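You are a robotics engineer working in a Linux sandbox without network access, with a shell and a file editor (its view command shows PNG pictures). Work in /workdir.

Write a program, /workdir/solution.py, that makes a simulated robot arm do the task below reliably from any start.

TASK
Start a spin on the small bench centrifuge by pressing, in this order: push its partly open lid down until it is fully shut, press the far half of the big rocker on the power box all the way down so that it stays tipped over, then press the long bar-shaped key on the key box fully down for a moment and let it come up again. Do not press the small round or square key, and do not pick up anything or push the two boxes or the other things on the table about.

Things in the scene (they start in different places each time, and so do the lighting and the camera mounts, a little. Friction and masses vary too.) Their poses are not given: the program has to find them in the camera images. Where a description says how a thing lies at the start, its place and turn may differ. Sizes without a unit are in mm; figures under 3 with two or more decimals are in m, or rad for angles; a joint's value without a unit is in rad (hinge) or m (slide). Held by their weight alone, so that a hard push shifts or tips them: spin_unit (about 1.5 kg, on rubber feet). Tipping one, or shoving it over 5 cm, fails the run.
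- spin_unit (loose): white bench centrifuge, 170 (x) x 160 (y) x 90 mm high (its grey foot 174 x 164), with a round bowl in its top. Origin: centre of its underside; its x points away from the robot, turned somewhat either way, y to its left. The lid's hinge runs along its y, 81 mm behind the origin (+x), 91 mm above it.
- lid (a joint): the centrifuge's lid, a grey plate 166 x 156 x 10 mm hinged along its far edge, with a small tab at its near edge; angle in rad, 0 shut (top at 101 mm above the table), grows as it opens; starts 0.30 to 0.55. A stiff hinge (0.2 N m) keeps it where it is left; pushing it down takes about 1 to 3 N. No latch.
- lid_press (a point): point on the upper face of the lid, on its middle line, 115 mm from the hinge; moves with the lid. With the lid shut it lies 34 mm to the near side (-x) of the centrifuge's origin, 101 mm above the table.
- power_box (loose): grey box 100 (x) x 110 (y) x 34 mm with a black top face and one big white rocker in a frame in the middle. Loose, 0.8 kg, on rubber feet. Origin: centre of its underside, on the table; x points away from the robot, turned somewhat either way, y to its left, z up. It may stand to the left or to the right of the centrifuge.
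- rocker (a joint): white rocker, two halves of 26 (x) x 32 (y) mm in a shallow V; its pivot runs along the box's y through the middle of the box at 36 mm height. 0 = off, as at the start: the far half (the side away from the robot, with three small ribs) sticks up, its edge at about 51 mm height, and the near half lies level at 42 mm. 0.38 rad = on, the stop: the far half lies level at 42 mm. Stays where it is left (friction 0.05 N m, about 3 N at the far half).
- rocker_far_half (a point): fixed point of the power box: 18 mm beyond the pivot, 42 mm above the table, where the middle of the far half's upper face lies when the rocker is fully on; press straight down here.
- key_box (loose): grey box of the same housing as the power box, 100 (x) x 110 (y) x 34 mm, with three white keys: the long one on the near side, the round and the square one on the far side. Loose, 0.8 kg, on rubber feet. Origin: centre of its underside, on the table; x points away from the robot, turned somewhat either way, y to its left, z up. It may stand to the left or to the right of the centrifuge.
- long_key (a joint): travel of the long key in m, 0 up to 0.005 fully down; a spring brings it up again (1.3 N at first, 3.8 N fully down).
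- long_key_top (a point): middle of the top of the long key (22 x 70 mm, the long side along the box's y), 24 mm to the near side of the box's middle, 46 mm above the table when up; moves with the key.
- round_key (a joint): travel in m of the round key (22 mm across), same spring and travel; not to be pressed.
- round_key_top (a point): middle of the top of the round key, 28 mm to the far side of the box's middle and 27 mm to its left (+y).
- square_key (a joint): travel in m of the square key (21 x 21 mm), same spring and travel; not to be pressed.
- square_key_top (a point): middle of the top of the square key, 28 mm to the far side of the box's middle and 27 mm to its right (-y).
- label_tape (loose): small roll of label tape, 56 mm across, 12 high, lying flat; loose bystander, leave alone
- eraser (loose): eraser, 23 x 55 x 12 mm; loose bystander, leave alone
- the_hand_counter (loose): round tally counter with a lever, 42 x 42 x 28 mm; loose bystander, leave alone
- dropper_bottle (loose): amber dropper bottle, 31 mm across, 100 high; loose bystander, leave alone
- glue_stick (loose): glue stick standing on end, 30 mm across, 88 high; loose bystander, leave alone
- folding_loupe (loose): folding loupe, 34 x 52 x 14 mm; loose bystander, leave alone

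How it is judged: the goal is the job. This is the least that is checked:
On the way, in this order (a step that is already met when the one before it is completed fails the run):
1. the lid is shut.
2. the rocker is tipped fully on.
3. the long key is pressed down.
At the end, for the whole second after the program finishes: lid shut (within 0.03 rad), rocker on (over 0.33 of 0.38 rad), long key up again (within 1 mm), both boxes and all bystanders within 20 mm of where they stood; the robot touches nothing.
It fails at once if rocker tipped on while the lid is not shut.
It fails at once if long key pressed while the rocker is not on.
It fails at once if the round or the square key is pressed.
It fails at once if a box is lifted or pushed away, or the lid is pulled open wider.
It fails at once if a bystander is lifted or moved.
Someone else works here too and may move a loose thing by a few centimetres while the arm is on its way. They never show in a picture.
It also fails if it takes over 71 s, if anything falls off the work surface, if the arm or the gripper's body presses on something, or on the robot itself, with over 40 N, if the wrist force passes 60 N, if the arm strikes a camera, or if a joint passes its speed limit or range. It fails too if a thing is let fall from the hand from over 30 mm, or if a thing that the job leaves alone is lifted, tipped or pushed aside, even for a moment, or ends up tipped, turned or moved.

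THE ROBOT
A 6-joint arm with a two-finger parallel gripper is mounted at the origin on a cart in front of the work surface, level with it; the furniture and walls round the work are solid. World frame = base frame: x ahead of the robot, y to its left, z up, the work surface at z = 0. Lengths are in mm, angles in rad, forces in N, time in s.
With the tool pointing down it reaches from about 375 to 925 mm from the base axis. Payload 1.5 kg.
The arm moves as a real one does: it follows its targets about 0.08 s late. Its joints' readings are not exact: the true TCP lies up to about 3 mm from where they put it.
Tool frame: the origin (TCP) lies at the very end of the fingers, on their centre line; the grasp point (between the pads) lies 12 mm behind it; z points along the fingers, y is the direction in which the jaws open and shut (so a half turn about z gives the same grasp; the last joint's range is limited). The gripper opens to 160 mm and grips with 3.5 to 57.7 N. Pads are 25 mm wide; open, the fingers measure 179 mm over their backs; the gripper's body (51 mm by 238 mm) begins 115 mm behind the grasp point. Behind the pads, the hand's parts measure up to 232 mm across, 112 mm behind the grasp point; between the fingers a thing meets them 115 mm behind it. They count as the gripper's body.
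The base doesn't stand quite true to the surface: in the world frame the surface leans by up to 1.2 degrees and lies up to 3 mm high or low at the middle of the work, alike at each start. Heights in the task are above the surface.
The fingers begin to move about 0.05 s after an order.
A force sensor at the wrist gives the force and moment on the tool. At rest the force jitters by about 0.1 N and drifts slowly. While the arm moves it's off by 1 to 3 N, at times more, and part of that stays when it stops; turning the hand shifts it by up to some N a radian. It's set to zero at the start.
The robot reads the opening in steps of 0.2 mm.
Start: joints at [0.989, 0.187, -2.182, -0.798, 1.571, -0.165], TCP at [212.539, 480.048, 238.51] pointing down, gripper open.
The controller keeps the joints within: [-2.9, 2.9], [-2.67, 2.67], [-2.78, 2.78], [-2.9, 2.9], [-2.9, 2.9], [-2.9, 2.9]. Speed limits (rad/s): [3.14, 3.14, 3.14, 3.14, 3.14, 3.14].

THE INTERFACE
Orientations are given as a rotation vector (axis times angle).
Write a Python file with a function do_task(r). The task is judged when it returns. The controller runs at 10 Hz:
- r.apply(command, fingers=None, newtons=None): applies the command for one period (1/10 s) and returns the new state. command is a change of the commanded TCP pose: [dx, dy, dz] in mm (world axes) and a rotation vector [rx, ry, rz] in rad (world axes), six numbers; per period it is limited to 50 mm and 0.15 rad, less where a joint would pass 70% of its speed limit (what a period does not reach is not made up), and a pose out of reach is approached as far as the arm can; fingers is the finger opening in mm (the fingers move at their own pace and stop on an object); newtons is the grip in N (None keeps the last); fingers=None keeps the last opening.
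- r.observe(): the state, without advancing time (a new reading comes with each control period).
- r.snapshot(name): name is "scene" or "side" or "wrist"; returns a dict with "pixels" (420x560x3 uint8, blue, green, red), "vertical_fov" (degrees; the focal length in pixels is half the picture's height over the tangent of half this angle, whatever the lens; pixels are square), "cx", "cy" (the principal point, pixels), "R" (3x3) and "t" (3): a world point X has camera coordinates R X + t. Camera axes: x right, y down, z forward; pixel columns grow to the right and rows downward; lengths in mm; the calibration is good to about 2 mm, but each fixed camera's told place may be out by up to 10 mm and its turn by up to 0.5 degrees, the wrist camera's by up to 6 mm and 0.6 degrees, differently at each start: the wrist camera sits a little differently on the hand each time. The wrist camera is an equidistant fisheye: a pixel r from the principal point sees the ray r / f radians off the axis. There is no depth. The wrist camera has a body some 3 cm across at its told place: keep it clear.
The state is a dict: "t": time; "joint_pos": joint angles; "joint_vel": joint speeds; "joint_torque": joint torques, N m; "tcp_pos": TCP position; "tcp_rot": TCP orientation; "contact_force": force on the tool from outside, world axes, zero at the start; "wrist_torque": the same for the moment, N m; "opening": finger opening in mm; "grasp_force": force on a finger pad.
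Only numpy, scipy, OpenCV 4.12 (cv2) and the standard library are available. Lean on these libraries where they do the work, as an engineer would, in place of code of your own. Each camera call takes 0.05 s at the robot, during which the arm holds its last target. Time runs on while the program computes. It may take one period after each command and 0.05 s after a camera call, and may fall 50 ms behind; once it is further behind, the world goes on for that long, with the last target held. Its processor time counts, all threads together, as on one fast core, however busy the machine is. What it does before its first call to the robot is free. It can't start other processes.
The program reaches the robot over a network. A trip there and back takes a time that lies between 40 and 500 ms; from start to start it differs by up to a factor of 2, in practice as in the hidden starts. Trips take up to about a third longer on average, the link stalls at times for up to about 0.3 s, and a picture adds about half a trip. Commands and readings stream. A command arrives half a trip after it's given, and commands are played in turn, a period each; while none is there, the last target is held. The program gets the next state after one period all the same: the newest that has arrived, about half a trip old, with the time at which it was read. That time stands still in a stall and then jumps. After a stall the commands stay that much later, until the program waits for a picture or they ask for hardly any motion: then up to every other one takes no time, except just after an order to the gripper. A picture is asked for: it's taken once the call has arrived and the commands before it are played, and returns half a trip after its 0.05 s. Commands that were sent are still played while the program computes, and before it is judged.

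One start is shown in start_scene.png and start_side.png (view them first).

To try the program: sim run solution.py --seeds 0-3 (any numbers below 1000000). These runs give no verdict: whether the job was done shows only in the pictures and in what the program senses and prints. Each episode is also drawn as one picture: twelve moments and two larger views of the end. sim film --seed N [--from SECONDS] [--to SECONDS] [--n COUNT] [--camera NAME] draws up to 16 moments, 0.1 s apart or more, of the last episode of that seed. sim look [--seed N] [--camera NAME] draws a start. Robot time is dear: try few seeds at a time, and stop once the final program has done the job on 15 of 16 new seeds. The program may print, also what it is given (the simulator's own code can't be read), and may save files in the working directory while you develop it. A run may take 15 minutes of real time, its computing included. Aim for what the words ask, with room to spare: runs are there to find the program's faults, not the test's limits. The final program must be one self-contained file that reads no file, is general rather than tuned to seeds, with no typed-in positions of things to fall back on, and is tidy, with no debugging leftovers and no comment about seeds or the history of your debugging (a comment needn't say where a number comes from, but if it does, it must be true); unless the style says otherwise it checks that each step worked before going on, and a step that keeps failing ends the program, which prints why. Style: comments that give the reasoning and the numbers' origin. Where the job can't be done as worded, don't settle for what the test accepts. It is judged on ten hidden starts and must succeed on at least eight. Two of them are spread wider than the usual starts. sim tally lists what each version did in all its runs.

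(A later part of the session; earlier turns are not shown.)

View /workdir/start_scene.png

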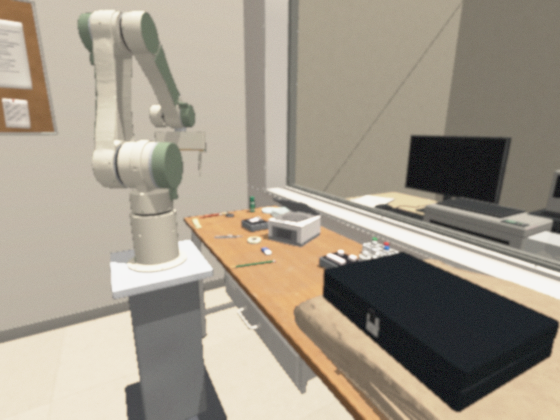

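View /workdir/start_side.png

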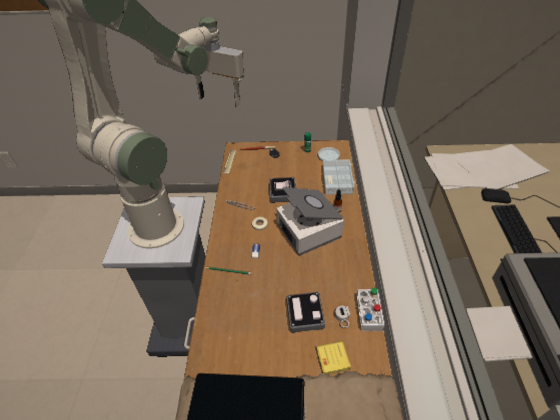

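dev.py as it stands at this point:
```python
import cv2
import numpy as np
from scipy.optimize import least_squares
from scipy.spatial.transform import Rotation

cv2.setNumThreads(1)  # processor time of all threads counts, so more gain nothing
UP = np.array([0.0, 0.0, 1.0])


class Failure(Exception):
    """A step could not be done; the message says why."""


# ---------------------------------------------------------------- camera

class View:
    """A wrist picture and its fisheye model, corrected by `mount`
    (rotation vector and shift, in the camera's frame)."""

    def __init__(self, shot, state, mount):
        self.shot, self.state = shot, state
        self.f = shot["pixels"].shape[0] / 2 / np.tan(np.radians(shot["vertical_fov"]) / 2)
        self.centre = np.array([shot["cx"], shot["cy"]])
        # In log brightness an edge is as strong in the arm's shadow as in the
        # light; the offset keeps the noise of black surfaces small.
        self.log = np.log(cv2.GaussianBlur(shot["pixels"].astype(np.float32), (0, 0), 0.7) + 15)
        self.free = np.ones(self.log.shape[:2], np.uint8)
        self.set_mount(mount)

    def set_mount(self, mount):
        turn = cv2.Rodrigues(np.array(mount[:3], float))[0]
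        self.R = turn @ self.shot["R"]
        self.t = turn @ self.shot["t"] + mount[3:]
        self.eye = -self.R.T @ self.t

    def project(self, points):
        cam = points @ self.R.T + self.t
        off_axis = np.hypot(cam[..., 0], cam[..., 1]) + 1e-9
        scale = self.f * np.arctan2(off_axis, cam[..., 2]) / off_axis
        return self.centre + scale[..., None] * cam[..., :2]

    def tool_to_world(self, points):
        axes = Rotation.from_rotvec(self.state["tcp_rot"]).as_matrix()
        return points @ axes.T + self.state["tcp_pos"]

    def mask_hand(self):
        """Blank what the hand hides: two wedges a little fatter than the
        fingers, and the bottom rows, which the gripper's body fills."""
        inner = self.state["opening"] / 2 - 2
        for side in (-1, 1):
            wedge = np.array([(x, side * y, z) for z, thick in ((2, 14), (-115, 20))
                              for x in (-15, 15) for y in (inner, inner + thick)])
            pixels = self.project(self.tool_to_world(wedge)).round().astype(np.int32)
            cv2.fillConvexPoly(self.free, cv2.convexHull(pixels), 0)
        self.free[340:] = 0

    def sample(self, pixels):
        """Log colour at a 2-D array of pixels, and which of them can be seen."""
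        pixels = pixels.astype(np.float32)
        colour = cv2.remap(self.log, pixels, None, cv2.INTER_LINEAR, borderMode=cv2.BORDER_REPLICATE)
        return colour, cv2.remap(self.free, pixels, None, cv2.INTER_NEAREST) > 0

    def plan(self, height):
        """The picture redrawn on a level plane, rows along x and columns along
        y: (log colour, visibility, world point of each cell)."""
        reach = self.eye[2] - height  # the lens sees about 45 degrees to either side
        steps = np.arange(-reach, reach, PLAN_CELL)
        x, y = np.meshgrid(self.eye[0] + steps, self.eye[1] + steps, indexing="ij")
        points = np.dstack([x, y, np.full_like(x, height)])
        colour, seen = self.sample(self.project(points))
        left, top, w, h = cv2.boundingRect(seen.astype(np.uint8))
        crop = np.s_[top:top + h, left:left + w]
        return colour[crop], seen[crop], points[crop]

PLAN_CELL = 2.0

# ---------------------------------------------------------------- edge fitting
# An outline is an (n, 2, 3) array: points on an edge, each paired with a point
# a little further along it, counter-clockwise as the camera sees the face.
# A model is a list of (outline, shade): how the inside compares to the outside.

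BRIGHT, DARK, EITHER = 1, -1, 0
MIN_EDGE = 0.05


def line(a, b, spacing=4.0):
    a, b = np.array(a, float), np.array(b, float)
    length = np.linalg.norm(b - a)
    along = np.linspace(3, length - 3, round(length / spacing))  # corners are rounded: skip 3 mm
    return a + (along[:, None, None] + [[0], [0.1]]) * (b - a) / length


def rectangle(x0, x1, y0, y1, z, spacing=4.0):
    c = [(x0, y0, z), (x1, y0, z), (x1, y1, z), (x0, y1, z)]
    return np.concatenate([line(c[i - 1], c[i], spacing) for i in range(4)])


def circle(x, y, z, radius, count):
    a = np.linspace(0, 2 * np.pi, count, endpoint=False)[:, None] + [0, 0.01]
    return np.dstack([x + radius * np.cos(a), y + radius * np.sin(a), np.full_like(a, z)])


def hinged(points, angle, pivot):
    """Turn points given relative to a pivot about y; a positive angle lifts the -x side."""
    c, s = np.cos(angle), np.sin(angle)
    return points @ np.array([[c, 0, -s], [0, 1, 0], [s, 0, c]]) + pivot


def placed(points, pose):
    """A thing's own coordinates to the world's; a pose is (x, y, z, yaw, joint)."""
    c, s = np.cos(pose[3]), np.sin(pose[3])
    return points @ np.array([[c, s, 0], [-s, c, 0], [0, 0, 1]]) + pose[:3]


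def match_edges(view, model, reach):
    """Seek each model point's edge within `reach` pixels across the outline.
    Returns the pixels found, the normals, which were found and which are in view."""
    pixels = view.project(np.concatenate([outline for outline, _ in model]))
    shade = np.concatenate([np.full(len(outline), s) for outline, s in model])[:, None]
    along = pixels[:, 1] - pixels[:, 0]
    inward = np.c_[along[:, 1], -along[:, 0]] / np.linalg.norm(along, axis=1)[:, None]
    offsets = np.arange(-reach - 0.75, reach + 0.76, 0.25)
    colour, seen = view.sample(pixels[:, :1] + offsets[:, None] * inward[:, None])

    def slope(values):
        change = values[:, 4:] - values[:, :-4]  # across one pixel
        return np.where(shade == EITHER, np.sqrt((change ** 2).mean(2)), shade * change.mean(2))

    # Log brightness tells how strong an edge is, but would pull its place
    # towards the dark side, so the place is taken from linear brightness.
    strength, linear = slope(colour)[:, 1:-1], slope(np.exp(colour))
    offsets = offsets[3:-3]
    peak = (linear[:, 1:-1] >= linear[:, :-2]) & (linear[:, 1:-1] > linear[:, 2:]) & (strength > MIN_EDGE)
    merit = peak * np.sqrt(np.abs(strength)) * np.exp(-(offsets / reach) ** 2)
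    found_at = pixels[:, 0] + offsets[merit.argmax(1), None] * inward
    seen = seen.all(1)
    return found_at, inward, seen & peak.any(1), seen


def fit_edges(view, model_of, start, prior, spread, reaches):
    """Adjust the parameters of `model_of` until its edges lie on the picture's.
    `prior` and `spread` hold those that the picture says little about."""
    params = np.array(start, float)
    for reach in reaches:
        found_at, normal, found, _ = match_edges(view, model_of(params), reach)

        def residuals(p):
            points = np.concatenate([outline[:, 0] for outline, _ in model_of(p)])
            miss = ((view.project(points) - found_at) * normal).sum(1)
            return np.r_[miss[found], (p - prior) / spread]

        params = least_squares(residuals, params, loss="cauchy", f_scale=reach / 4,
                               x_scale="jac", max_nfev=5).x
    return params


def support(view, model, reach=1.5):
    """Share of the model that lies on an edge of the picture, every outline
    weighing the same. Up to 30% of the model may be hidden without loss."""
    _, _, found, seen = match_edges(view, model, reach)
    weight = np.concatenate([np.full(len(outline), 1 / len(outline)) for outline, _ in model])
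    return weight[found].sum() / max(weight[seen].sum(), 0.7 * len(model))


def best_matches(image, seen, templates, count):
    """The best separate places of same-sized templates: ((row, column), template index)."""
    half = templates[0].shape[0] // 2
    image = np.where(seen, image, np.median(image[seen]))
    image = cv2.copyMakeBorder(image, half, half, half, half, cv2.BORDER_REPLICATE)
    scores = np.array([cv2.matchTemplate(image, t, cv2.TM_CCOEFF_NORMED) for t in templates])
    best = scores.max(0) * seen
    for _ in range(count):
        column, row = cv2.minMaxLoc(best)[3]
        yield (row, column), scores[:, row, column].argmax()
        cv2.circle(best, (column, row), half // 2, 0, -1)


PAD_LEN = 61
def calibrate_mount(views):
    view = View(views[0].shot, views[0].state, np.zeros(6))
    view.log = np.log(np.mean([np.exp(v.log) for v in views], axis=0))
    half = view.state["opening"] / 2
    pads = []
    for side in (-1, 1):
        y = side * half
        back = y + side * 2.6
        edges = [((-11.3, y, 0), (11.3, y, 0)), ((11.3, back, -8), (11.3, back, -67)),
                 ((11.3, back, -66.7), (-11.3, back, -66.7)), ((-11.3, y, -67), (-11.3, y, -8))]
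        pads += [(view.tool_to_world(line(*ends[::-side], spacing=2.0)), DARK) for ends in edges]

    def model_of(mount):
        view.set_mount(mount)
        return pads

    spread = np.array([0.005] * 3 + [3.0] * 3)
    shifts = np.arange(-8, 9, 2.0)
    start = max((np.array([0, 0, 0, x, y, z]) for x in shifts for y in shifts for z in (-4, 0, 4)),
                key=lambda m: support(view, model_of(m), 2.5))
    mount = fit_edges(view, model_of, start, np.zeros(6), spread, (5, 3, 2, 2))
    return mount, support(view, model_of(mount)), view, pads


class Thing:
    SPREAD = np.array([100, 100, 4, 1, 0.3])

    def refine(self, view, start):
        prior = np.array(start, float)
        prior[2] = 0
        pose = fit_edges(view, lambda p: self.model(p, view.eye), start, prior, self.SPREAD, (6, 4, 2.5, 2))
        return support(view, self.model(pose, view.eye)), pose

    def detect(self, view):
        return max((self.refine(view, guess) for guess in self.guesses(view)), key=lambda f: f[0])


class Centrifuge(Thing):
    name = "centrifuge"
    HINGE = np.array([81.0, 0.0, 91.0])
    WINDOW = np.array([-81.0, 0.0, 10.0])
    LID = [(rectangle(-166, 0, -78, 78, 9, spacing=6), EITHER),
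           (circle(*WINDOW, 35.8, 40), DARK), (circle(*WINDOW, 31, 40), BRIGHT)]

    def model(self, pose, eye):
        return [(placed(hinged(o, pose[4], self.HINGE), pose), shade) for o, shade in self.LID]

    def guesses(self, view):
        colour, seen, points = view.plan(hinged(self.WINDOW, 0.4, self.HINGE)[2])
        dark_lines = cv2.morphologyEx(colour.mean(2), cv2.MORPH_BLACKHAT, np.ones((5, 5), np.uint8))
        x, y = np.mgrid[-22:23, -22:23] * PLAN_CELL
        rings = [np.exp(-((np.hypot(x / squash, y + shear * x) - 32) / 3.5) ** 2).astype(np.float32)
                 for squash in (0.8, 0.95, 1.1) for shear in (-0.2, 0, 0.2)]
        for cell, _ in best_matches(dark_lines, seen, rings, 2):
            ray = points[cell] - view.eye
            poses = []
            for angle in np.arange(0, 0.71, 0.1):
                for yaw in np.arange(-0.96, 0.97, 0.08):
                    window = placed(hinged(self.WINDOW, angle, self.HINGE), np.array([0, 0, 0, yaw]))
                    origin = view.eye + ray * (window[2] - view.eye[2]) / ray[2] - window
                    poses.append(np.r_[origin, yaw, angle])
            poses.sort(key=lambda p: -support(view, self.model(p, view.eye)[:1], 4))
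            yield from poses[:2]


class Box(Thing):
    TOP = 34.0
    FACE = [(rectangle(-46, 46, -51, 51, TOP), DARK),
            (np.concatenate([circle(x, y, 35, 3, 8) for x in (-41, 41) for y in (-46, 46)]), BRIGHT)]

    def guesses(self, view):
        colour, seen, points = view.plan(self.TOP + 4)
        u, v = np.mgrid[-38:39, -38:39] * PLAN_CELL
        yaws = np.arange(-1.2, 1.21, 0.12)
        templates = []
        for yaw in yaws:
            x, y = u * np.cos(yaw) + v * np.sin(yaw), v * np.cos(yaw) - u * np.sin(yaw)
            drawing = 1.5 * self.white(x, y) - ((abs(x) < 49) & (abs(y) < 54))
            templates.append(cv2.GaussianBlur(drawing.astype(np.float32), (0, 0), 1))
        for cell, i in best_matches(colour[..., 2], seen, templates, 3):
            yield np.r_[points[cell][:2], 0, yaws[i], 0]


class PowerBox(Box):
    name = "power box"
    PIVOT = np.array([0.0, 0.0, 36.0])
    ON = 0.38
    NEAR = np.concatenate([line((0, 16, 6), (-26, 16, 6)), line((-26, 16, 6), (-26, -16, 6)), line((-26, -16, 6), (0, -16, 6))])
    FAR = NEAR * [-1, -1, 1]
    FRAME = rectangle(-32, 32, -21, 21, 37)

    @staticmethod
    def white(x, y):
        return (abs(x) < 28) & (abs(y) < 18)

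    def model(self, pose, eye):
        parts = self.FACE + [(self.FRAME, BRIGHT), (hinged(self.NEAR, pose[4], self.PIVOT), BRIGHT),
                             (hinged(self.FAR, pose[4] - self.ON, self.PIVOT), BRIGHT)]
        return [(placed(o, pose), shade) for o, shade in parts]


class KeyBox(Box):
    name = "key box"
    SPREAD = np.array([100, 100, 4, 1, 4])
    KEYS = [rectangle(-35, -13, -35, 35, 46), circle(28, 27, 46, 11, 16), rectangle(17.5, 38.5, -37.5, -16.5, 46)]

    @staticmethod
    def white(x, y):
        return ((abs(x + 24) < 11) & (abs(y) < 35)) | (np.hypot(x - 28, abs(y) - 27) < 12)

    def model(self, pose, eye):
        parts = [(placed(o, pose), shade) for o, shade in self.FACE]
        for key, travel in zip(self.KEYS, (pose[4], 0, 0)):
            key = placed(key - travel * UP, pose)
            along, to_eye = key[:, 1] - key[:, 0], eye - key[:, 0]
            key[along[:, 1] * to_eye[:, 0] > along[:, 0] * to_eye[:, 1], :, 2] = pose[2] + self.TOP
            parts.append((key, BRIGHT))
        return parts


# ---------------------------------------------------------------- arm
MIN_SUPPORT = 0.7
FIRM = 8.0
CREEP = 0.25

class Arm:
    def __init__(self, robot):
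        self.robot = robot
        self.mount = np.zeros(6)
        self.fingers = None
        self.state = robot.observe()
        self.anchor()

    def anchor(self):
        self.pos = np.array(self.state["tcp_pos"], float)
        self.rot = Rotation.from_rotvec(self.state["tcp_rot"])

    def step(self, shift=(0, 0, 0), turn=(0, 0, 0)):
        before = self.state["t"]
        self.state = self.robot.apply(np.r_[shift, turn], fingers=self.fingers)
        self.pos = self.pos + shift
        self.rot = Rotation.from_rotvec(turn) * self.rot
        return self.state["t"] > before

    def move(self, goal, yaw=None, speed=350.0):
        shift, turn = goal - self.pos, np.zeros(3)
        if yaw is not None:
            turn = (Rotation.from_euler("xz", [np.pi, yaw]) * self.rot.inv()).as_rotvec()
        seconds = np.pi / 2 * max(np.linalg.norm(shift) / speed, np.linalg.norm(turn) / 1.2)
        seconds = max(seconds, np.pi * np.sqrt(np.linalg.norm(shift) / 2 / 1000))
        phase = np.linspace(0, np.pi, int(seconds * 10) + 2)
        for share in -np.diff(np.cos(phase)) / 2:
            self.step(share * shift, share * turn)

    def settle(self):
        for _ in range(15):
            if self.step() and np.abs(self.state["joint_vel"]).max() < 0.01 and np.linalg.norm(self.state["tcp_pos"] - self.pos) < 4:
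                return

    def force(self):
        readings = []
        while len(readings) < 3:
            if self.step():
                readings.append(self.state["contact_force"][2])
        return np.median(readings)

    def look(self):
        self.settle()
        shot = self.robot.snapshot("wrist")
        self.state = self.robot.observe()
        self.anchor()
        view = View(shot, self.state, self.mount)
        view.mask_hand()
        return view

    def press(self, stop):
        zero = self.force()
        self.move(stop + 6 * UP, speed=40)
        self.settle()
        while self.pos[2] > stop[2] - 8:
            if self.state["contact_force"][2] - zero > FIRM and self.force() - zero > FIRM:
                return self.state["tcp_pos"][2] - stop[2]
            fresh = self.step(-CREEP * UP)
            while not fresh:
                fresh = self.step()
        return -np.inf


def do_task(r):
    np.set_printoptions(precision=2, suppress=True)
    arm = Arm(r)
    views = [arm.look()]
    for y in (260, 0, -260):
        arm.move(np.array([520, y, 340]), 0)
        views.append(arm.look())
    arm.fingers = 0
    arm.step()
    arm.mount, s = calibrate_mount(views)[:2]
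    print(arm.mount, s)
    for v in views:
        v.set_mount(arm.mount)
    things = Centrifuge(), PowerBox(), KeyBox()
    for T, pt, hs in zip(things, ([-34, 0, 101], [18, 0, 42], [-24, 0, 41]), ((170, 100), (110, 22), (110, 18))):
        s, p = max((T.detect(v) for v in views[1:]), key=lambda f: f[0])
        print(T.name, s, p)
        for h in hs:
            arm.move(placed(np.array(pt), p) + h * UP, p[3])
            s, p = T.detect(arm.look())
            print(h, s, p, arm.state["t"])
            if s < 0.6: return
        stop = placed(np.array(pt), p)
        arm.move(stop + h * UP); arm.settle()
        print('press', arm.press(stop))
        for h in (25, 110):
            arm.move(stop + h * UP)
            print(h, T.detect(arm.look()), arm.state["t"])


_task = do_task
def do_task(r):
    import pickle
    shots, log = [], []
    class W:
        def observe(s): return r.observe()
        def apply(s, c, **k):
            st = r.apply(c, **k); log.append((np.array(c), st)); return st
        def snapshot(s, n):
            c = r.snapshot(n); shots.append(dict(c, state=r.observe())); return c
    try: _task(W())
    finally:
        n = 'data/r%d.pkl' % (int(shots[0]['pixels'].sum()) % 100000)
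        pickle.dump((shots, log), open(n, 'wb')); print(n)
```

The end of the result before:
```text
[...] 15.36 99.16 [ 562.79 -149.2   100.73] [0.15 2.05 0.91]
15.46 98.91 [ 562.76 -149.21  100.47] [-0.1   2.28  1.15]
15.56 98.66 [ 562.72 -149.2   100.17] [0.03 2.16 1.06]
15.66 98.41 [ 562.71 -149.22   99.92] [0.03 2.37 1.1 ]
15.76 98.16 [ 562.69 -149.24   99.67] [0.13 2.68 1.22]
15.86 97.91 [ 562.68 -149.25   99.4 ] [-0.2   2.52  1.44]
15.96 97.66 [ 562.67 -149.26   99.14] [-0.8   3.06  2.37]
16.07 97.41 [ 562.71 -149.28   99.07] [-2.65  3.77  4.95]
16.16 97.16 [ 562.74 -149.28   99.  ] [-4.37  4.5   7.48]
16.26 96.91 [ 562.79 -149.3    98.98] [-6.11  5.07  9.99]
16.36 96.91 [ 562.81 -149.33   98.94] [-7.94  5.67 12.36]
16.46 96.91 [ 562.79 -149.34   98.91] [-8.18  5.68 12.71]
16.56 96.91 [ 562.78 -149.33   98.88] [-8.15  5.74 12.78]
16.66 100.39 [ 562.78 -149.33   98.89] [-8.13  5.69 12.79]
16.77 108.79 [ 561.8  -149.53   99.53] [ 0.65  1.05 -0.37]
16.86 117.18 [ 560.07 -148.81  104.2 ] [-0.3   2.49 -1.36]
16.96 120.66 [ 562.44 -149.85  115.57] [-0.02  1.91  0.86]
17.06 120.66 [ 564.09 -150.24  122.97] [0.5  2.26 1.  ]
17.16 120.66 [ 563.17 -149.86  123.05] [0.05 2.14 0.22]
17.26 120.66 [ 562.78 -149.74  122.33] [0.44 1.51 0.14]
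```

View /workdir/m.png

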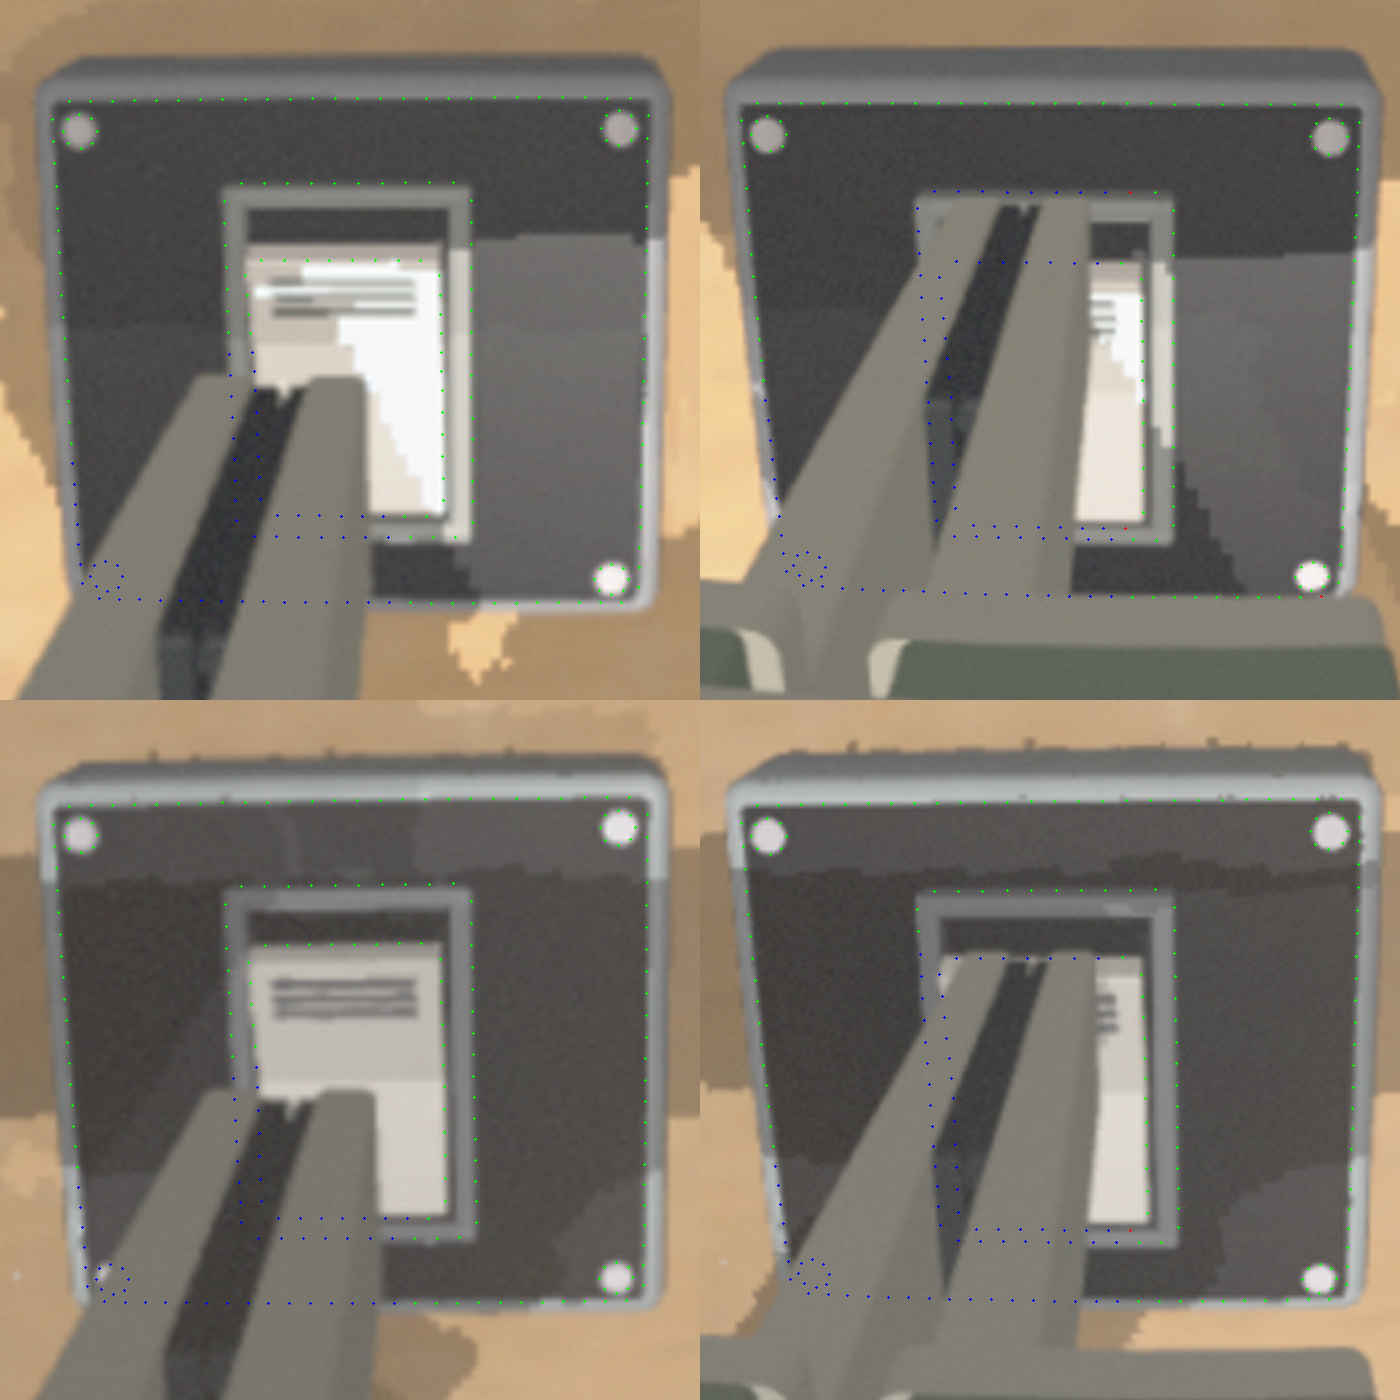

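```bash
cd /workdir; cat > solution.py <<'E'
"""Start a spin: shut the lid, tip the rocker on, press the long key.

Only the wrist camera is used. Its mount is calibrated on the finger pads, so
things are measured relative to the fingers, and the arm's own 3 mm of error
drops out. Each thing is found by template matching, then measured by fitting a
3-D model of its edges. The shut fingers press straight down until they feel a
hard stop. Units are mm, rad, N and s.
"""
import cv2
import numpy as np
from scipy.optimize import least_squares
from scipy.spatial.transform import Rotation

cv2.setNumThreads(1)  # the time of all threads is added up, so more gain nothing

UP = np.array([0.0, 0.0, 1.0])
PERIOD = 0.1
TRIES = 3

# TCP places whose three pictures together cover the bench, far above the open lid.
SURVEY = np.array([(520.0, y, 340.0) for y in (260, 0, -260)])
MIN_RADIUS = 380     # the arm reaches in to about 375 mm from its base axis

PLAN_CELL = 2.0      # mm per cell of the top views that templates are matched in
MIN_EDGE = 0.05      # least change of log brightness per pixel that counts as an edge
# Shares of a model that must lie on edges. True fits mostly scored over 0.9, a
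# fit 8 mm off 0.74, and the wrong thing about 0.5 or less.
LIKELY, SURE = 0.65, 0.85

# Twice the 3.8 N of the fully pressed key, the most that any of the three
# parts resists: only a hard stop gives this much.
FIRM = 8.0
# Per period. Against a stop the arm measured about 10 N/mm, so even 0.7 s of
# delay adds only 18 N, far from the 60 N limit.
CREEP = 0.25
STOP_MARGIN = 4.0    # how far a stop may be from the height the camera gave
BUMP = 20.0          # on the way: well over the sensor's few N of error in motion


class Failure(Exception):
    """The job cannot go on; the message says why."""


# ------------------------------------------------------------------- camera

class View:
    """A wrist picture and its fisheye model, corrected by `mount`
    (rotation vector and shift, in the camera's frame)."""

    def __init__(self, shot, state, mount):
        self.shot, self.state = shot, state
        self.f = shot["pixels"].shape[0] / 2 / np.tan(np.radians(shot["vertical_fov"]) / 2)
        self.centre = np.array([shot["cx"], shot["cy"]])
        # In log brightness an edge is about as strong in the arm's shadow as in
        # the light; the offset keeps the noise of black surfaces small.
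        self.log = np.log(cv2.GaussianBlur(shot["pixels"].astype(np.float32), (0, 0), 0.7) + 15)
        self.free = np.ones(self.log.shape[:2], np.uint8)
        self.set_mount(mount)

    def set_mount(self, mount):
        turn = Rotation.from_rotvec(mount[:3]).as_matrix()
        self.R = turn @ self.shot["R"]
        self.t = turn @ self.shot["t"] + mount[3:]
        self.eye = -self.R.T @ self.t

    def project(self, points):
        cam = points @ self.R.T + self.t
        off_axis = np.hypot(cam[..., 0], cam[..., 1]) + 1e-9
        scale = self.f * np.arctan2(off_axis, cam[..., 2]) / off_axis
        return self.centre + scale[..., None] * cam[..., :2]

    def tool_to_world(self, points):
        axes = Rotation.from_rotvec(self.state["tcp_rot"]).as_matrix()
        return points @ axes.T + self.state["tcp_pos"]

    def mask_hand(self):
        """Blank what the hand hides: two wedges a little fatter than the
        fingers, and the bottom rows, where the gripper's body shows."""
        inner = self.state["opening"] / 2 - 2
        for side in (-1, 1):
            wedge = np.array([(x, side * y, z) for z, thick in ((2, 14), (-115, 20))
                              for x in (-15, 15) for y in (inner, inner + thick)])
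            pixels = self.project(self.tool_to_world(wedge)).round().astype(np.int32)
            cv2.fillConvexPoly(self.free, cv2.convexHull(pixels), 0)
        self.free[330:] = 0

    def sample(self, pixels):
        """Log colour at a 2-D array of pixels, and which of them can be seen."""
        pixels = pixels.astype(np.float32)
        colour = cv2.remap(self.log, pixels, None, cv2.INTER_LINEAR, borderMode=cv2.BORDER_REPLICATE)
        return colour, cv2.remap(self.free, pixels, None, cv2.INTER_NEAREST) > 0

    def plan(self, height):
        """The picture redrawn on a level plane, rows along x and columns along
        y: log colour, visibility and world point of each cell."""
        reach = self.eye[2] - height  # the lens sees about 45 degrees to either side
        steps = np.arange(-reach, reach, PLAN_CELL)
        x, y = np.meshgrid(self.eye[0] + steps, self.eye[1] + steps, indexing="ij")
        points = np.dstack([x, y, np.full_like(x, height)])
        colour, seen = self.sample(self.project(points))
        left, top, width, depth = cv2.boundingRect(seen.astype(np.uint8))
        crop = np.s_[top:top + depth, left:left + width]
        return colour[crop], seen[crop], points[crop]


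# ------------------------------------------------------------- edge fitting
# An outline is an (n, 2, 3) array: points on an edge, each paired with a point
# a little further along it, counter-clockwise as the camera sees the face.
# A model is a list of (outline, shade of the inside against the outside).

BRIGHT, DARK, EITHER = 1, -1, 0


def line(a, b, spacing=4.0):
    a, b = np.array(a, float), np.array(b, float)
    length = np.linalg.norm(b - a)
    along = np.linspace(3, length - 3, round(length / spacing))  # skips rounded corners
    return a + (along[:, None, None] + [[0], [0.1]]) * (b - a) / length


def polyline(corners, z, spacing=4.0):
    return np.concatenate([line((*a, z), (*b, z), spacing) for a, b in zip(corners, corners[1:])])


def rectangle(x0, x1, y0, y1, z, spacing=4.0):
    return polyline([(x0, y0), (x1, y0), (x1, y1), (x0, y1), (x0, y0)], z, spacing)


def circle(x, y, z, radius, count):
    a = np.linspace(0, 2 * np.pi, count, endpoint=False)[:, None] + [0, 0.01]
    return np.dstack([x + radius * np.cos(a), y + radius * np.sin(a), np.full_like(a, z)])


def hinged(points, angle, pivot):
    """Turn points, given from a pivot, about y; a positive angle lifts the -x side."""
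    c, s = np.cos(angle), np.sin(angle)
    return points @ np.array([[c, 0, -s], [0, 1, 0], [s, 0, c]]) + pivot


def placed(points, pose):
    """A thing's own coordinates to the world's; a pose is (x, y, z, yaw, hinge angle)."""
    c, s = np.cos(pose[3]), np.sin(pose[3])
    return points @ np.array([[c, s, 0], [-s, c, 0], [0, 0, 1]]) + pose[:3]


def match_edges(view, model, reach):
    """Seek each model point's edge within `reach` pixels across its outline.
    Returns the pixels found, the normals, which were found and which are in view."""
    pixels = view.project(np.concatenate([outline for outline, _ in model]))
    shade = np.concatenate([np.full(len(outline), s) for outline, s in model])[:, None]
    along = pixels[:, 1] - pixels[:, 0]
    inward = np.c_[along[:, 1], -along[:, 0]] / np.linalg.norm(along, axis=1)[:, None]
    offsets = np.arange(-reach - 0.75, reach + 0.76, 0.25)
    colour, seen = view.sample(pixels[:, :1] + offsets[:, None] * inward[:, None])

    def slope(values):
        change = values[:, 4:] - values[:, :-4]  # across one pixel
        return np.where(shade == EITHER, np.sqrt((change ** 2).mean(2)), shade * change.mean(2))

    # Log brightness tells how strong an edge is, but would pull its place
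    # towards the dark side, so the place is taken from linear brightness.
    strength, linear = slope(colour)[:, 1:-1], slope(np.exp(colour))
    peak = (linear[:, 1:-1] >= linear[:, :-2]) & (linear[:, 1:-1] > linear[:, 2:])
    peak &= strength > MIN_EDGE
    offsets = offsets[3:-3]
    merit = peak * np.sqrt(np.abs(strength)) * np.exp(-(offsets / reach) ** 2)
    found_at = pixels[:, 0] + offsets[merit.argmax(1), None] * inward
    seen = seen.all(1)
    return found_at, inward, seen & peak.any(1), seen


def fit_edges(view, model_of, params, prior, spread):
    """Adjust the parameters of `model_of` until its edges lie on the picture's.
    `prior` and `spread` hold those that the picture says little about."""
    for reach in (6, 4, 2.5, 2):
        found_at, normal, found, _ = match_edges(view, model_of(params), reach)

        def residuals(p):
            points = np.concatenate([outline[:, 0] for outline, _ in model_of(p)])
            miss = ((view.project(points) - found_at) * normal).sum(1)
            return np.r_[miss[found], (p - prior) / spread]

        params = least_squares(residuals, params, loss="cauchy", f_scale=reach / 4,
                               x_scale="jac", max_nfev=6).x
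    return params


def support(view, model, reach=1.5, visible=0.8):
    """Share of the visible model that lies on edges, every outline weighing the
    same. If less than the share `visible` is in view, the lack counts as missed."""
    _, _, found, seen = match_edges(view, model, reach)
    weight = np.concatenate([np.full(len(outline), 1 / len(outline)) for outline, _ in model])
    return weight[found].sum() / max(weight[seen].sum(), visible * len(model))


def best_matches(image, seen, templates, count):
    """The best separate places of equal square templates: (cell, template index)."""
    half = templates[0].shape[0] // 2
    image = np.where(seen, image, np.median(image[seen]))
    image = cv2.copyMakeBorder(image, half, half, half, half, cv2.BORDER_REPLICATE)
    scores = np.array([cv2.matchTemplate(image, t.astype(np.float32), cv2.TM_CCOEFF_NORMED)
                       for t in templates])
    best = scores.max(0) * seen
    for _ in range(count):
        column, row = cv2.minMaxLoc(best)[3]
        yield (row, column), scores[:, row, column].argmax()
        cv2.circle(best, (column, row), half // 2, 0, -1)


def calibrate_mount(views):
    """The camera's error on the hand, from the black pads of the open fingers.
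    Left in, its 6 mm would put the fingers on the rocker's pivot."""
    view = View(views[0].shot, views[0].state, np.zeros(6))
    # The pads stand still in the picture, so averaging washes out what is behind them.
    view.log = np.log(np.mean([np.exp(v.log) for v in views], axis=0))
    half, length, thickness = 11.3, 66.7, 2.6  # of the black part, measured in wrist pictures
    pads = []
    for side in (-1, 1):
        face = side * view.state["opening"] / 2
        back = face + side * thickness  # the two rims that face the camera show as well
        edges = [((-half, face, 0), (half, face, 0)),
                 ((half, back, -8), (half, back, -length)),
                 ((half, back, -length), (-half, back, -length)),
                 ((-half, face, -length), (-half, face, -8))]
        pads += [(view.tool_to_world(line(*ends[::-side], spacing=2)), DARK) for ends in edges]

    def model_of(mount):
        view.set_mount(mount)
        return pads

    shifts = np.arange(-8, 9, 2.0)
    start = max((np.array([0, 0, 0, x, y, z]) for x in shifts for y in shifts for z in (-4, 0, 4)),
                key=lambda mount: support(view, model_of(mount), reach=2.5))
    spread = np.repeat([0.005, 3.0], 3)  # half of the stated 0.6 degrees and 6 mm
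    mount = fit_edges(view, model_of, start, np.zeros(6), spread)
    if support(view, model_of(mount)) < LIKELY:
        raise Failure("the finger pads were not found, so the camera cannot be calibrated")
    return mount


# ------------------------------------------------------------------- things
# Sizes are the task's, except those of the lid's window, the boxes' black face
# and screws and the rocker's frame and thickness, which come from wrist pictures.

class Thing:
    """Something to press. A subclass gives its outlines, its first guesses and,
    in its own frame, STOP (the TCP's place when fully pressed) and LOOKOUT (a
    TCP place from which the fingers hide next to nothing of it)."""

    # Only the height has a firm prior: the surface is within some mm of z = 0.
    SPREAD = np.array([100, 100, 4, 1, 1])
    pose = None

    def refine(self, view, start, visible=0.8):
        """Fit the model from a nearby pose: (support, pose)."""
        eye = Rotation.from_rotvec(-start[3] * UP).apply(view.eye - start[:3])
        outlines = self.outlines

        def model_of(pose):
            return [(placed(outline, pose), shade) for outline, shade in outlines(pose[4], eye)]

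        pose = fit_edges(view, model_of, start, start * [1, 1, 0, 1, 1], self.SPREAD)
        return support(view, model_of(pose), visible=visible), pose

    def find(self, views, needed):
        """Search whole pictures; keep the best pose if it has the `needed` support."""
        known = [] if self.pose is None else [self.pose]
        score, pose = max((self.refine(view, start) for view in views
                           for start in [*known, *self.guesses(view)]), key=lambda fit: fit[0])
        if score >= needed:
            self.pose = pose
        return score >= needed

    def still_there(self, view):
        """Confirm and sharpen the pose from close by, where the fingers hide up
        to half of the thing. A shift of over 5 mm is not trusted from here."""
        score, pose = self.refine(view, self.pose, visible=0.4)
        there = score >= SURE and np.linalg.norm(pose[:2] - self.pose[:2]) < 5
        if there:
            self.pose = pose
        return there


class Centrifuge(Thing):
    NAME, PART = "centrifuge", "lid"
    STOP = np.array([-34.0, 0.0, 101.0])
    LOOKOUT = np.array([-34.0, 0.0, 270.0])  # the lid at 0.55 rad reaches up to about 190 mm
    HINGE = np.array([81.0, 0.0, 91.0])
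    WINDOW = np.array([-81.0, 0.0, 10.0])    # from the hinge; a black ring runs round it
    LID = [(rectangle(-166, 0, -78, 78, 9, spacing=6), EITHER),
           (circle(*WINDOW, 35.8, 40), DARK), (circle(*WINDOW, 31, 40), BRIGHT)]

    def outlines(self, angle, eye):
        return [(hinged(outline, angle, self.HINGE), shade) for outline, shade in self.LID]

    def guesses(self, view):
        """Find the black ring, then try turns and lid angles round it."""
        colour, seen, points = view.plan(hinged(self.WINDOW, 0.4, self.HINGE)[2])
        dark_lines = cv2.morphologyEx(colour.mean(2), cv2.MORPH_BLACKHAT, np.ones((5, 5), np.uint8))
        x, y = np.mgrid[-22:23, -22:23] * PLAN_CELL
        # The lid slopes, so on a level plane its ring is squashed and sheared.
        rings = [np.exp(-((np.hypot(x / squash, y + shear * x) - 32.5) / 3.5) ** 2)
                 for squash in (0.8, 0.95, 1.1) for shear in (-0.2, 0, 0.2)]

        def rim_support(pose):
            rim, shade = self.LID[0]
            return support(view, [(placed(hinged(rim, pose[4], self.HINGE), pose), shade)], reach=4)

        for cell, _ in best_matches(dark_lines, seen, rings, 2):
            ray = points[cell] - view.eye
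            poses = []
            for angle in np.arange(0, 0.71, 0.1):
                for yaw in np.arange(-0.96, 0.97, 0.08):
                    window = placed(hinged(self.WINDOW, angle, self.HINGE), [0, 0, 0, yaw])
                    origin = view.eye + ray * (window[2] - view.eye[2]) / ray[2] - window
                    poses.append(np.r_[origin, yaw, angle])
            yield from sorted(poses, key=rim_support)[-3:]

    def clearance(self):
        """Height of the lid over STOP, under the fingers' near edge (115 + 13 mm from the hinge)."""
        return 128 * np.tan(max(self.pose[4], 0)) + 5

    def looks_pressed(self):
        return self.pose[4] < 0.05  # the camera reads a shut lid to about 0.03 rad


class Box(Thing):
    LOOKOUT = np.array([-30.0, 0.0, 160.0])  # well over the shut lid and the 100 mm bottle
    FACE = [(rectangle(-46, 46, -51, 51, 34), DARK),
            (np.concatenate([circle(x, y, 35, 3, 8) for x in (-41, 41) for y in (-46, 46)]), BRIGHT)]

    def guesses(self, view):
        """Match a drawing of the top, white on black, at many turns."""
        colour, seen, points = view.plan(38)  # between the black face and the white tops
        u, v = np.mgrid[-38:39, -38:39] * PLAN_CELL
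        yaws = np.arange(-1.2, 1.21, 0.12)
        templates = []
        for yaw in yaws:
            x, y = u * np.cos(yaw) + v * np.sin(yaw), v * np.cos(yaw) - u * np.sin(yaw)
            drawing = 1.5 * self.white(x, y) - ((abs(x) < 49) & (abs(y) < 54))
            templates.append(cv2.GaussianBlur(drawing, (0, 0), 1))
        red = colour[..., 2]  # the channel in which wood differs most from black
        for cell, index in best_matches(red, seen, templates, 4):
            yield np.r_[points[cell][:2], 0, yaws[index], 0]


class PowerBox(Box):
    NAME, PART = "power box", "rocker"
    STOP = np.array([18.0, 0.0, 42.0])
    PIVOT = np.array([0.0, 0.0, 36.0])
    ON = 0.38
    FRAME = rectangle(-32, 32, -21, 21, 37)
    NEAR = polyline([(0, 16), (-26, 16), (-26, -16), (0, -16)], 6)
    # The camera sees the white far end, so there the outline is the lower edge.
    FAR = np.concatenate([line((0, -16, 6), (26, -16, 6)), line((26, -16, 1), (26, 16, 1)),
                          line((26, 16, 6), (0, 16, 6))])

    def white(self, x, y):
        return (abs(x) < 28) & (abs(y) < 18)

    def outlines(self, angle, eye):
        return self.FACE + [(self.FRAME, BRIGHT), (hinged(self.NEAR, angle, self.PIVOT), BRIGHT),
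                            (hinged(self.FAR, angle - self.ON, self.PIVOT), BRIGHT)]

    def clearance(self):
        return 9  # the raised edge is at 51 mm

    def looks_pressed(self):
        # Tipping moves the edges by only about 3 pixels: enough to tell on from off.
        return self.pose[4] > self.ON / 2


class KeyBox(Box):
    NAME, PART = "key box", "long key"
    STOP = np.array([-24.0, 0.0, 41.0])
    TRAVEL = 5.0
    KEYS = [rectangle(-35, -13, -35, 35, 46), circle(28, 27, 46, 11, 24),
            rectangle(17.5, 38.5, -37.5, -16.5, 46)]

    def white(self, x, y):
        return ((abs(x + 24) < 11) & (abs(y) < 35)) | (np.hypot(x - 28, abs(y) - 27) < 12)

    def outlines(self, angle, eye):
        """A key's flank is bright or dark as the light falls, so only the edges
        whose flank is hidden from the camera are used."""
        keys = []
        for key in self.KEYS:
            hidden_flank = np.cross(key[:, 1] - key[:, 0], eye - key[:, 0])[:, 2] > 0
            keys.append((key[hidden_flank], BRIGHT))
        return self.FACE + keys

    def clearance(self):
        return self.TRAVEL


# ---------------------------------------------------------------------- arm

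class Arm:
    """Moves with the fingers pointing down; `pos` and `rot` are the commanded pose."""

    def __init__(self, robot):
        self.robot = robot
        self.mount = np.zeros(6)
        self.fingers = None
        self.resync()

    def resync(self):
        """Commands are relative and may be cut short, so count on from the reading."""
        self.state = self.robot.observe()
        self.pos = np.array(self.state["tcp_pos"], float)
        self.rot = Rotation.from_rotvec(self.state["tcp_rot"])

    def step(self, shift=(0, 0, 0), turn=(0, 0, 0)):
        """One period. False if the link has stalled and the state is not new."""
        before = self.state["t"]
        self.state = self.robot.apply(np.r_[shift, turn].astype(float), fingers=self.fingers)
        self.pos = self.pos + shift
        self.rot = Rotation.from_rotvec(turn) * self.rot
        return self.state["t"] > before

    def move(self, goal, yaw=None, speed=350.0):
        """A straight move with a half-sine speed, peaking at no more than
        `speed` mm/s, 1.2 rad/s and 700 mm/s^2."""
        shift, turn = goal - self.pos, np.zeros(3)
        if yaw is not None:
            turn = (Rotation.from_euler("xz", [np.pi, yaw]) * self.rot.inv()).as_rotvec()
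        distance = np.linalg.norm(shift)
        seconds = np.pi / 2 * max(distance / speed, np.linalg.norm(turn) / 1.2,
                                  np.sqrt(2 * distance / 700))
        limit = np.linalg.norm(self.state["contact_force"]) + BUMP
        for share in -np.diff(np.cos(np.linspace(0, np.pi, int(seconds / PERIOD) + 2))) / 2:
            self.step(share * shift, share * turn)
            if np.linalg.norm(self.state["contact_force"]) > limit:
                self.step(self.state["tcp_pos"] - self.pos + 15 * UP)
                raise Failure("the hand ran into something")

    def settle(self):
        """Wait for the arm to arrive and stand still, for 1.5 s at most."""
        for _ in range(15):
            if (self.step() and np.abs(self.state["joint_vel"]).max() < 0.01
                    and np.linalg.norm(self.state["tcp_pos"] - self.pos) < 2):
                return

    def shut_fingers(self):
        self.fingers = 0
        for _ in range(40):
            self.step()
            if self.state["opening"] < 2:
                return
        raise Failure("the fingers do not shut")

    def resting_force(self):
        """Upward force: the median of three new readings, holding still."""
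        readings = []
        while len(readings) < 3:
            if self.step():
                readings.append(self.state["contact_force"][2])
        return np.median(readings)

    def look(self):
        self.settle()
        shot = self.robot.snapshot("wrist")
        self.resync()  # a picture waits for all commands, so none is under way now
        view = View(shot, self.state, self.mount)
        view.mask_hand()
        return view

    def push_to_stop(self, stop):
        """Push down to a hard stop expected at `stop`; True if it is felt there."""
        zero = self.resting_force()  # the sensor's zero shifts with every move
        self.move(stop + (STOP_MARGIN + 1) * UP, speed=50)
        self.settle()
        while self.pos[2] > stop[2] - STOP_MARGIN - 2:  # 2 mm more for the arm's give
            if self.state["contact_force"][2] - zero > FIRM and self.resting_force() - zero > FIRM:
                return abs(self.state["tcp_pos"][2] - stop[2]) < STOP_MARGIN
            new = self.step(-CREEP * UP)
            while not new:  # never push on blind through a stall
                new = self.step()
        return False


# ---------------------------------------------------------------------- job

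def survey(arm):
    """Pictures of the whole bench."""
    views = []
    for place in SURVEY:
        arm.move(place, yaw=0)
        views.append(arm.look())
    return views


def measure(arm, thing):
    """Go to the thing's lookout and measure it, following it if it was moved."""
    for _ in range(TRIES):
        expected = thing.pose
        lookout = placed(thing.LOOKOUT, expected)
        lookout[:2] *= max(1, MIN_RADIUS / np.linalg.norm(lookout[:2]))
        arm.move(lookout, yaw=expected[3])
        view = arm.look()
        if thing.find([view], SURE):
            if np.linalg.norm(thing.pose[:2] - expected[:2]) < 20:
                return
        elif not thing.find([view], LIKELY):
            thing.find(survey(arm), LIKELY)
    raise Failure(f"no clear sight of the {thing.NAME}")


def approach(arm, thing):
    """From the lookout to 10 mm over the part. Someone may move the thing
    meanwhile, so look once more from there, and start again if it is gone."""
    for _ in range(TRIES):
        arm.move(placed(thing.STOP, thing.pose) + (thing.clearance() + 10) * UP, yaw=thing.pose[3])
        if thing.still_there(arm.look()):
            return
        print(f"The {thing.NAME} is not where it was: looking again.")
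        rise(arm, thing)
        measure(arm, thing)
    raise Failure(f"could not line up over the {thing.PART}")


def rise(arm, thing):
    """Straight up to the lookout's height; gently at first, as a brisk start
    swings the fingers some mm sideways while they still touch."""
    arm.move(arm.pos + 8 * UP, speed=30)
    arm.move(np.r_[arm.pos[:2], thing.LOOKOUT[2]])


def press_to_stay(arm, thing):
    """Press the lid or the rocker: the stop must be felt, and the part seen to stay there."""
    measure(arm, thing)
    for _ in range(TRIES):
        approach(arm, thing)
        felt = arm.push_to_stop(placed(thing.STOP, thing.pose))
        rise(arm, thing)
        measure(arm, thing)
        if felt and thing.looks_pressed():
            print(f"The {thing.PART} is at its stop (seen at {thing.pose[4]:.2f} rad).")
            return
        why = "does not stay at its stop" if felt else "does not stop at the right height"
        print(f"The {thing.PART} {why}.")
    raise Failure(f"after {TRIES} tries the {thing.PART} {why}")


def press_and_release(arm, keys):
    """Press the long key to its stop for a moment, and feel it come up again."""
    for _ in range(TRIES):
        measure(arm, keys)
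        approach(arm, keys)
        if arm.push_to_stop(placed(keys.STOP, keys.pose)):
            break
        print("The long key does not stop at the right height.")
        rise(arm, keys)
    else:
        raise Failure(f"after {TRIES} tries the long key does not stop at the right height")

    # A key that follows the fingers up pushes with 2.3 N when 2 mm from its
    # top, and not at all once they are clear of it.
    top = np.r_[arm.pos[:2], arm.state["tcp_pos"][2] + keys.TRAVEL]
    forces = []
    for height in (-2, 3):
        arm.move(top + height * UP, speed=20)
        arm.settle()
        forces.append(arm.resting_force())
    rise(arm, keys)
    if forces[0] - forces[1] < 1:
        raise Failure("the long key was pressed, but was not felt to come up again")
    print(f"The long key was pressed and came up (pushing with {forces[0] - forces[1]:.1f} N).")


def do_task(r):
    arm = Arm(r)
    centrifuge, power, keys = Centrifuge(), PowerBox(), KeyBox()
    try:
        first, views = arm.look(), survey(arm)
        arm.mount = calibrate_mount([first, *views])
        for view in views:
            view.set_mount(arm.mount)
        for thing in (centrifuge, power, keys):
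            if not thing.find(views, LIKELY):
                raise Failure(f"the {thing.NAME} was not found")
        arm.shut_fingers()
        press_to_stay(arm, centrifuge)
        press_to_stay(arm, power)
        press_and_release(arm, keys)
    except Failure as why:
        print(f"Stopped: {why}.")
    arm.settle()
E
python3 - <<'E'
s=open('/workdir/solution.py').read()
s=s.replace("        outlines = self.outlines\n","").replace("for outline, shade in outlines(pose[4], eye)]","for outline, shade in self.outlines(pose[4], eye)]")
open('/workdir/solution.py','w').write(s)
E
cat >> rec.py <<'E'

np.set_printoptions(precision=2, suppress=True)
_ref, _find, _still, _push, _cal = Thing.refine, Thing.find, Thing.still_there, Arm.push_to_stop, calibrate_mount
_S = []
def ref(s, *a, **k):
    o = _ref(s, *a, **k); _S.append(o); return o
def find(s, v, n):
    _S.clear(); o = _find(s, v, n); b = max(_S, key=lambda a: a[0])
    print('  find', s.NAME, '%.1fs' % v[-1].state['t'], round(b[0], 2), b[1], 'other', round(max([a[0] for a in _S if np.linalg.norm(a[1][:2] - b[1][:2]) > 20 or abs(a[1][3]-b[1][3]) > .2] + [0]), 2)); return o
def still(s, v):
    o = _still(s, v); print('  still', round(_S[-1][0], 2), _S[-1][1]); return o
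def push(s, stop):
    o = _push(s, stop); print('  push', o, s.state['tcp_pos'] - stop, s.state['contact_force'], '%.1fs' % s.state['t']); return o
def calibrate_mount(v):
    m = _cal(v); print('  mount', np.degrees(m[:3]), m[3:]); return m
Thing.refine, Thing.find, Thing.still_there, Arm.push_to_stop = ref, find, still, push
E
cat solution.py rec.py > dev.py; sim run dev.py --seeds 1-3
```

```text
seed 1: ran (40.95 s, 3.27 s of it while the program computed)
  peaks (forces smoothed over 0.04 s; joint_speed as a share of its limit): {'wrist_N': 13.74, 'joint_speed': 0.3}
  printed:
      mount [-0.1   0.08 -0.37] [-4.1   2.75 -2.23]
      find centrifuge 6.0s 0.98 [ 531.79 -168.32   -3.7     0.35    0.51] other 0.55
      find power box 6.0s 0.96 [ 433.35 -482.12   -5.02   -0.14   -0.01] other 0.44
      find key box 6.0s 1.0 [385.47 242.01 -10.43   0.4    0.  ] other 0.34
      find centrifuge 10.5s 0.98 [ 530.96 -168.04   -3.94    0.37    0.47] other 0.26
      still 0.96 [ 530.49 -167.25   -4.03    0.37    0.47]
      push True [-0.39  0.1   1.17] [-8.36  2.5  12.14] 17.0s
      find centrifuge 19.2s 0.99 [ 530.07 -168.52   -5.28    0.37   -0.02] other 0.31
    The lid is at its stop (seen at -0.02 rad).
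      find power box 21.5s 0.98 [ 426.97 -478.06   -7.65   -0.14    0.01] other 0.16
      still 1.0 [ 427.32 -477.45   -7.34   -0.14    0.02]
      push True [-0.34  0.79  1.58] [-4.    3.47 11.08] 25.6s
      find power box 28.0s 1.0 [ 427.1  -478.04   -7.43   -0.14    0.33] other 0.12
    The rocker is at its stop (seen at 0.33 rad).
      find key box 31.7s 1.0 [385.55 243.45  -5.07   0.4    0.  ] other 0.21
      still 0.99 [384.62 243.74  -4.9    0.4    0.  ]
      push True [-0.01 -0.12  1.72] [-1.59 -1.03 11.96] 36.0s
    The long key was pressed and came up (pushing with 2.6 N).
    data/r91446.pkl
seed 2: ran (40.23 s, 3.53 s of it while the program computed)
  peaks (forces smoothed over 0.04 s; joint_speed as a share of its limit): {'wrist_N': 18.36, 'joint_speed': 0.35}
  printed:
      mount [-0.01  0.49  0.11] [-0.17  4.38 -0.12]
      find centrifuge 6.0s 0.98 [606.55 -50.82  10.62  -0.2    0.48] other 0.53
      find power box 6.0s 1.0 [ 561.41 -229.76   -6.78   -0.2    -0.06] other 0.33
      find key box 6.0s 1.0 [495.09 125.56  -7.48  -0.69   0.  ] other 0.49
      find centrifuge 11.1s 0.98 [603.89 -61.99  -4.8   -0.19   0.47] other 0.29
      still 0.98 [603.23 -61.43  -4.18  -0.19   0.46]
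      push True [-0.2   0.29  2.6 ] [-8.    1.59 11.87] 17.1s
      find centrifuge 19.5s 0.99 [604.93 -62.39   5.06  -0.2   -0.07] other 0.38
    The lid is at its stop (seen at -0.07 rad).
      find power box 21.5s 1.0 [ 561.48 -228.55   -5.55   -0.2     0.02] other 0.23
      still 1.0 [ 561.21 -228.12   -4.7    -0.2     0.01]
      push True [-0.34  0.16  1.83] [-4.96  1.29 14.17] 25.9s
      find power box 28.5s 1.0 [ 561.71 -228.65   -4.96   -0.2     0.3 ] other 0.18
    The rocker is at its stop (seen at 0.30 rad).
      find key box 30.8s 1.0 [493.35 126.41  -4.96  -0.69   0.  ] other 0.16
      still 1.0 [492.12 126.78  -3.72  -0.68   0.  ]
      push True [ 0.04 -0.39  1.32] [-6.77 -4.04 17.26] 35.1s
    The long key was pressed and came up (pushing with 2.5 N).
    data/r53574.pkl
seed 3: ran (39.7 s, 3.52 s of it while the program computed)
  peaks (forces smoothed over 0.04 s; joint_speed as a share of its limit): {'wrist_N': 15.22, 'joint_speed': 0.28}
  printed:
      mount [-0.09 -0.03 -0.23] [ 0.47  0.63 -4.55]
      find centrifuge 5.8s 0.96 [ 528.   -125.73   -2.75   -0.01    0.44] other 0.41
      find power box 5.8s 0.99 [ 472.36 -360.69   -5.33   -0.55    0.02] other 0.3
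      find key box 5.8s 1.0 [550.81  71.6   -5.48   0.08   0.  ] other 0.29
      find centrifuge 10.8s 0.99 [ 530.1  -124.07   -3.79   -0.02    0.42] other 0.25
      still 0.99 [ 529.99 -123.27   -3.04   -0.02    0.42]
      push True [-0.41  0.28  0.44] [-7.39  2.7  12.58] 17.4s
      find centrifuge 19.6s 0.97 [ 529.84 -124.1     0.76   -0.03   -0.05] other 0.24
    The lid is at its stop (seen at -0.05 rad).
      find power box 21.6s 0.99 [ 467.86 -357.64   -5.86   -0.54    0.03] other 0.22
      still 1.0 [ 467.7  -357.03   -6.44   -0.55    0.01]
      push True [-0.64  0.68  1.83] [-2.96  2.25 12.26] 25.7s
      find power box 28.0s 1.0 [ 467.92 -357.59   -5.77   -0.54    0.28] other 0.23
    The rocker is at its stop (seen at 0.28 rad).
      find key box 30.4s 0.99 [547.24  71.94  -4.01   0.08   0.  ] other 0.2
      still 0.95 [546.56  72.45  -3.65   0.08   0.  ]
      push True [-0.16 -0.06  1.67] [-2.55 -1.4  11.04] 34.6s
    The long key was pressed and came up (pushing with 2.3 N).
    data/r56266.pkl
seed 1 drawn, picture: /workdir/pics/film_12_1.png
seed 2 drawn, picture: /workdir/pics/film_12_2.png
seed 3 drawn, picture: /workdir/pics/film_12_3.png
3 run
```

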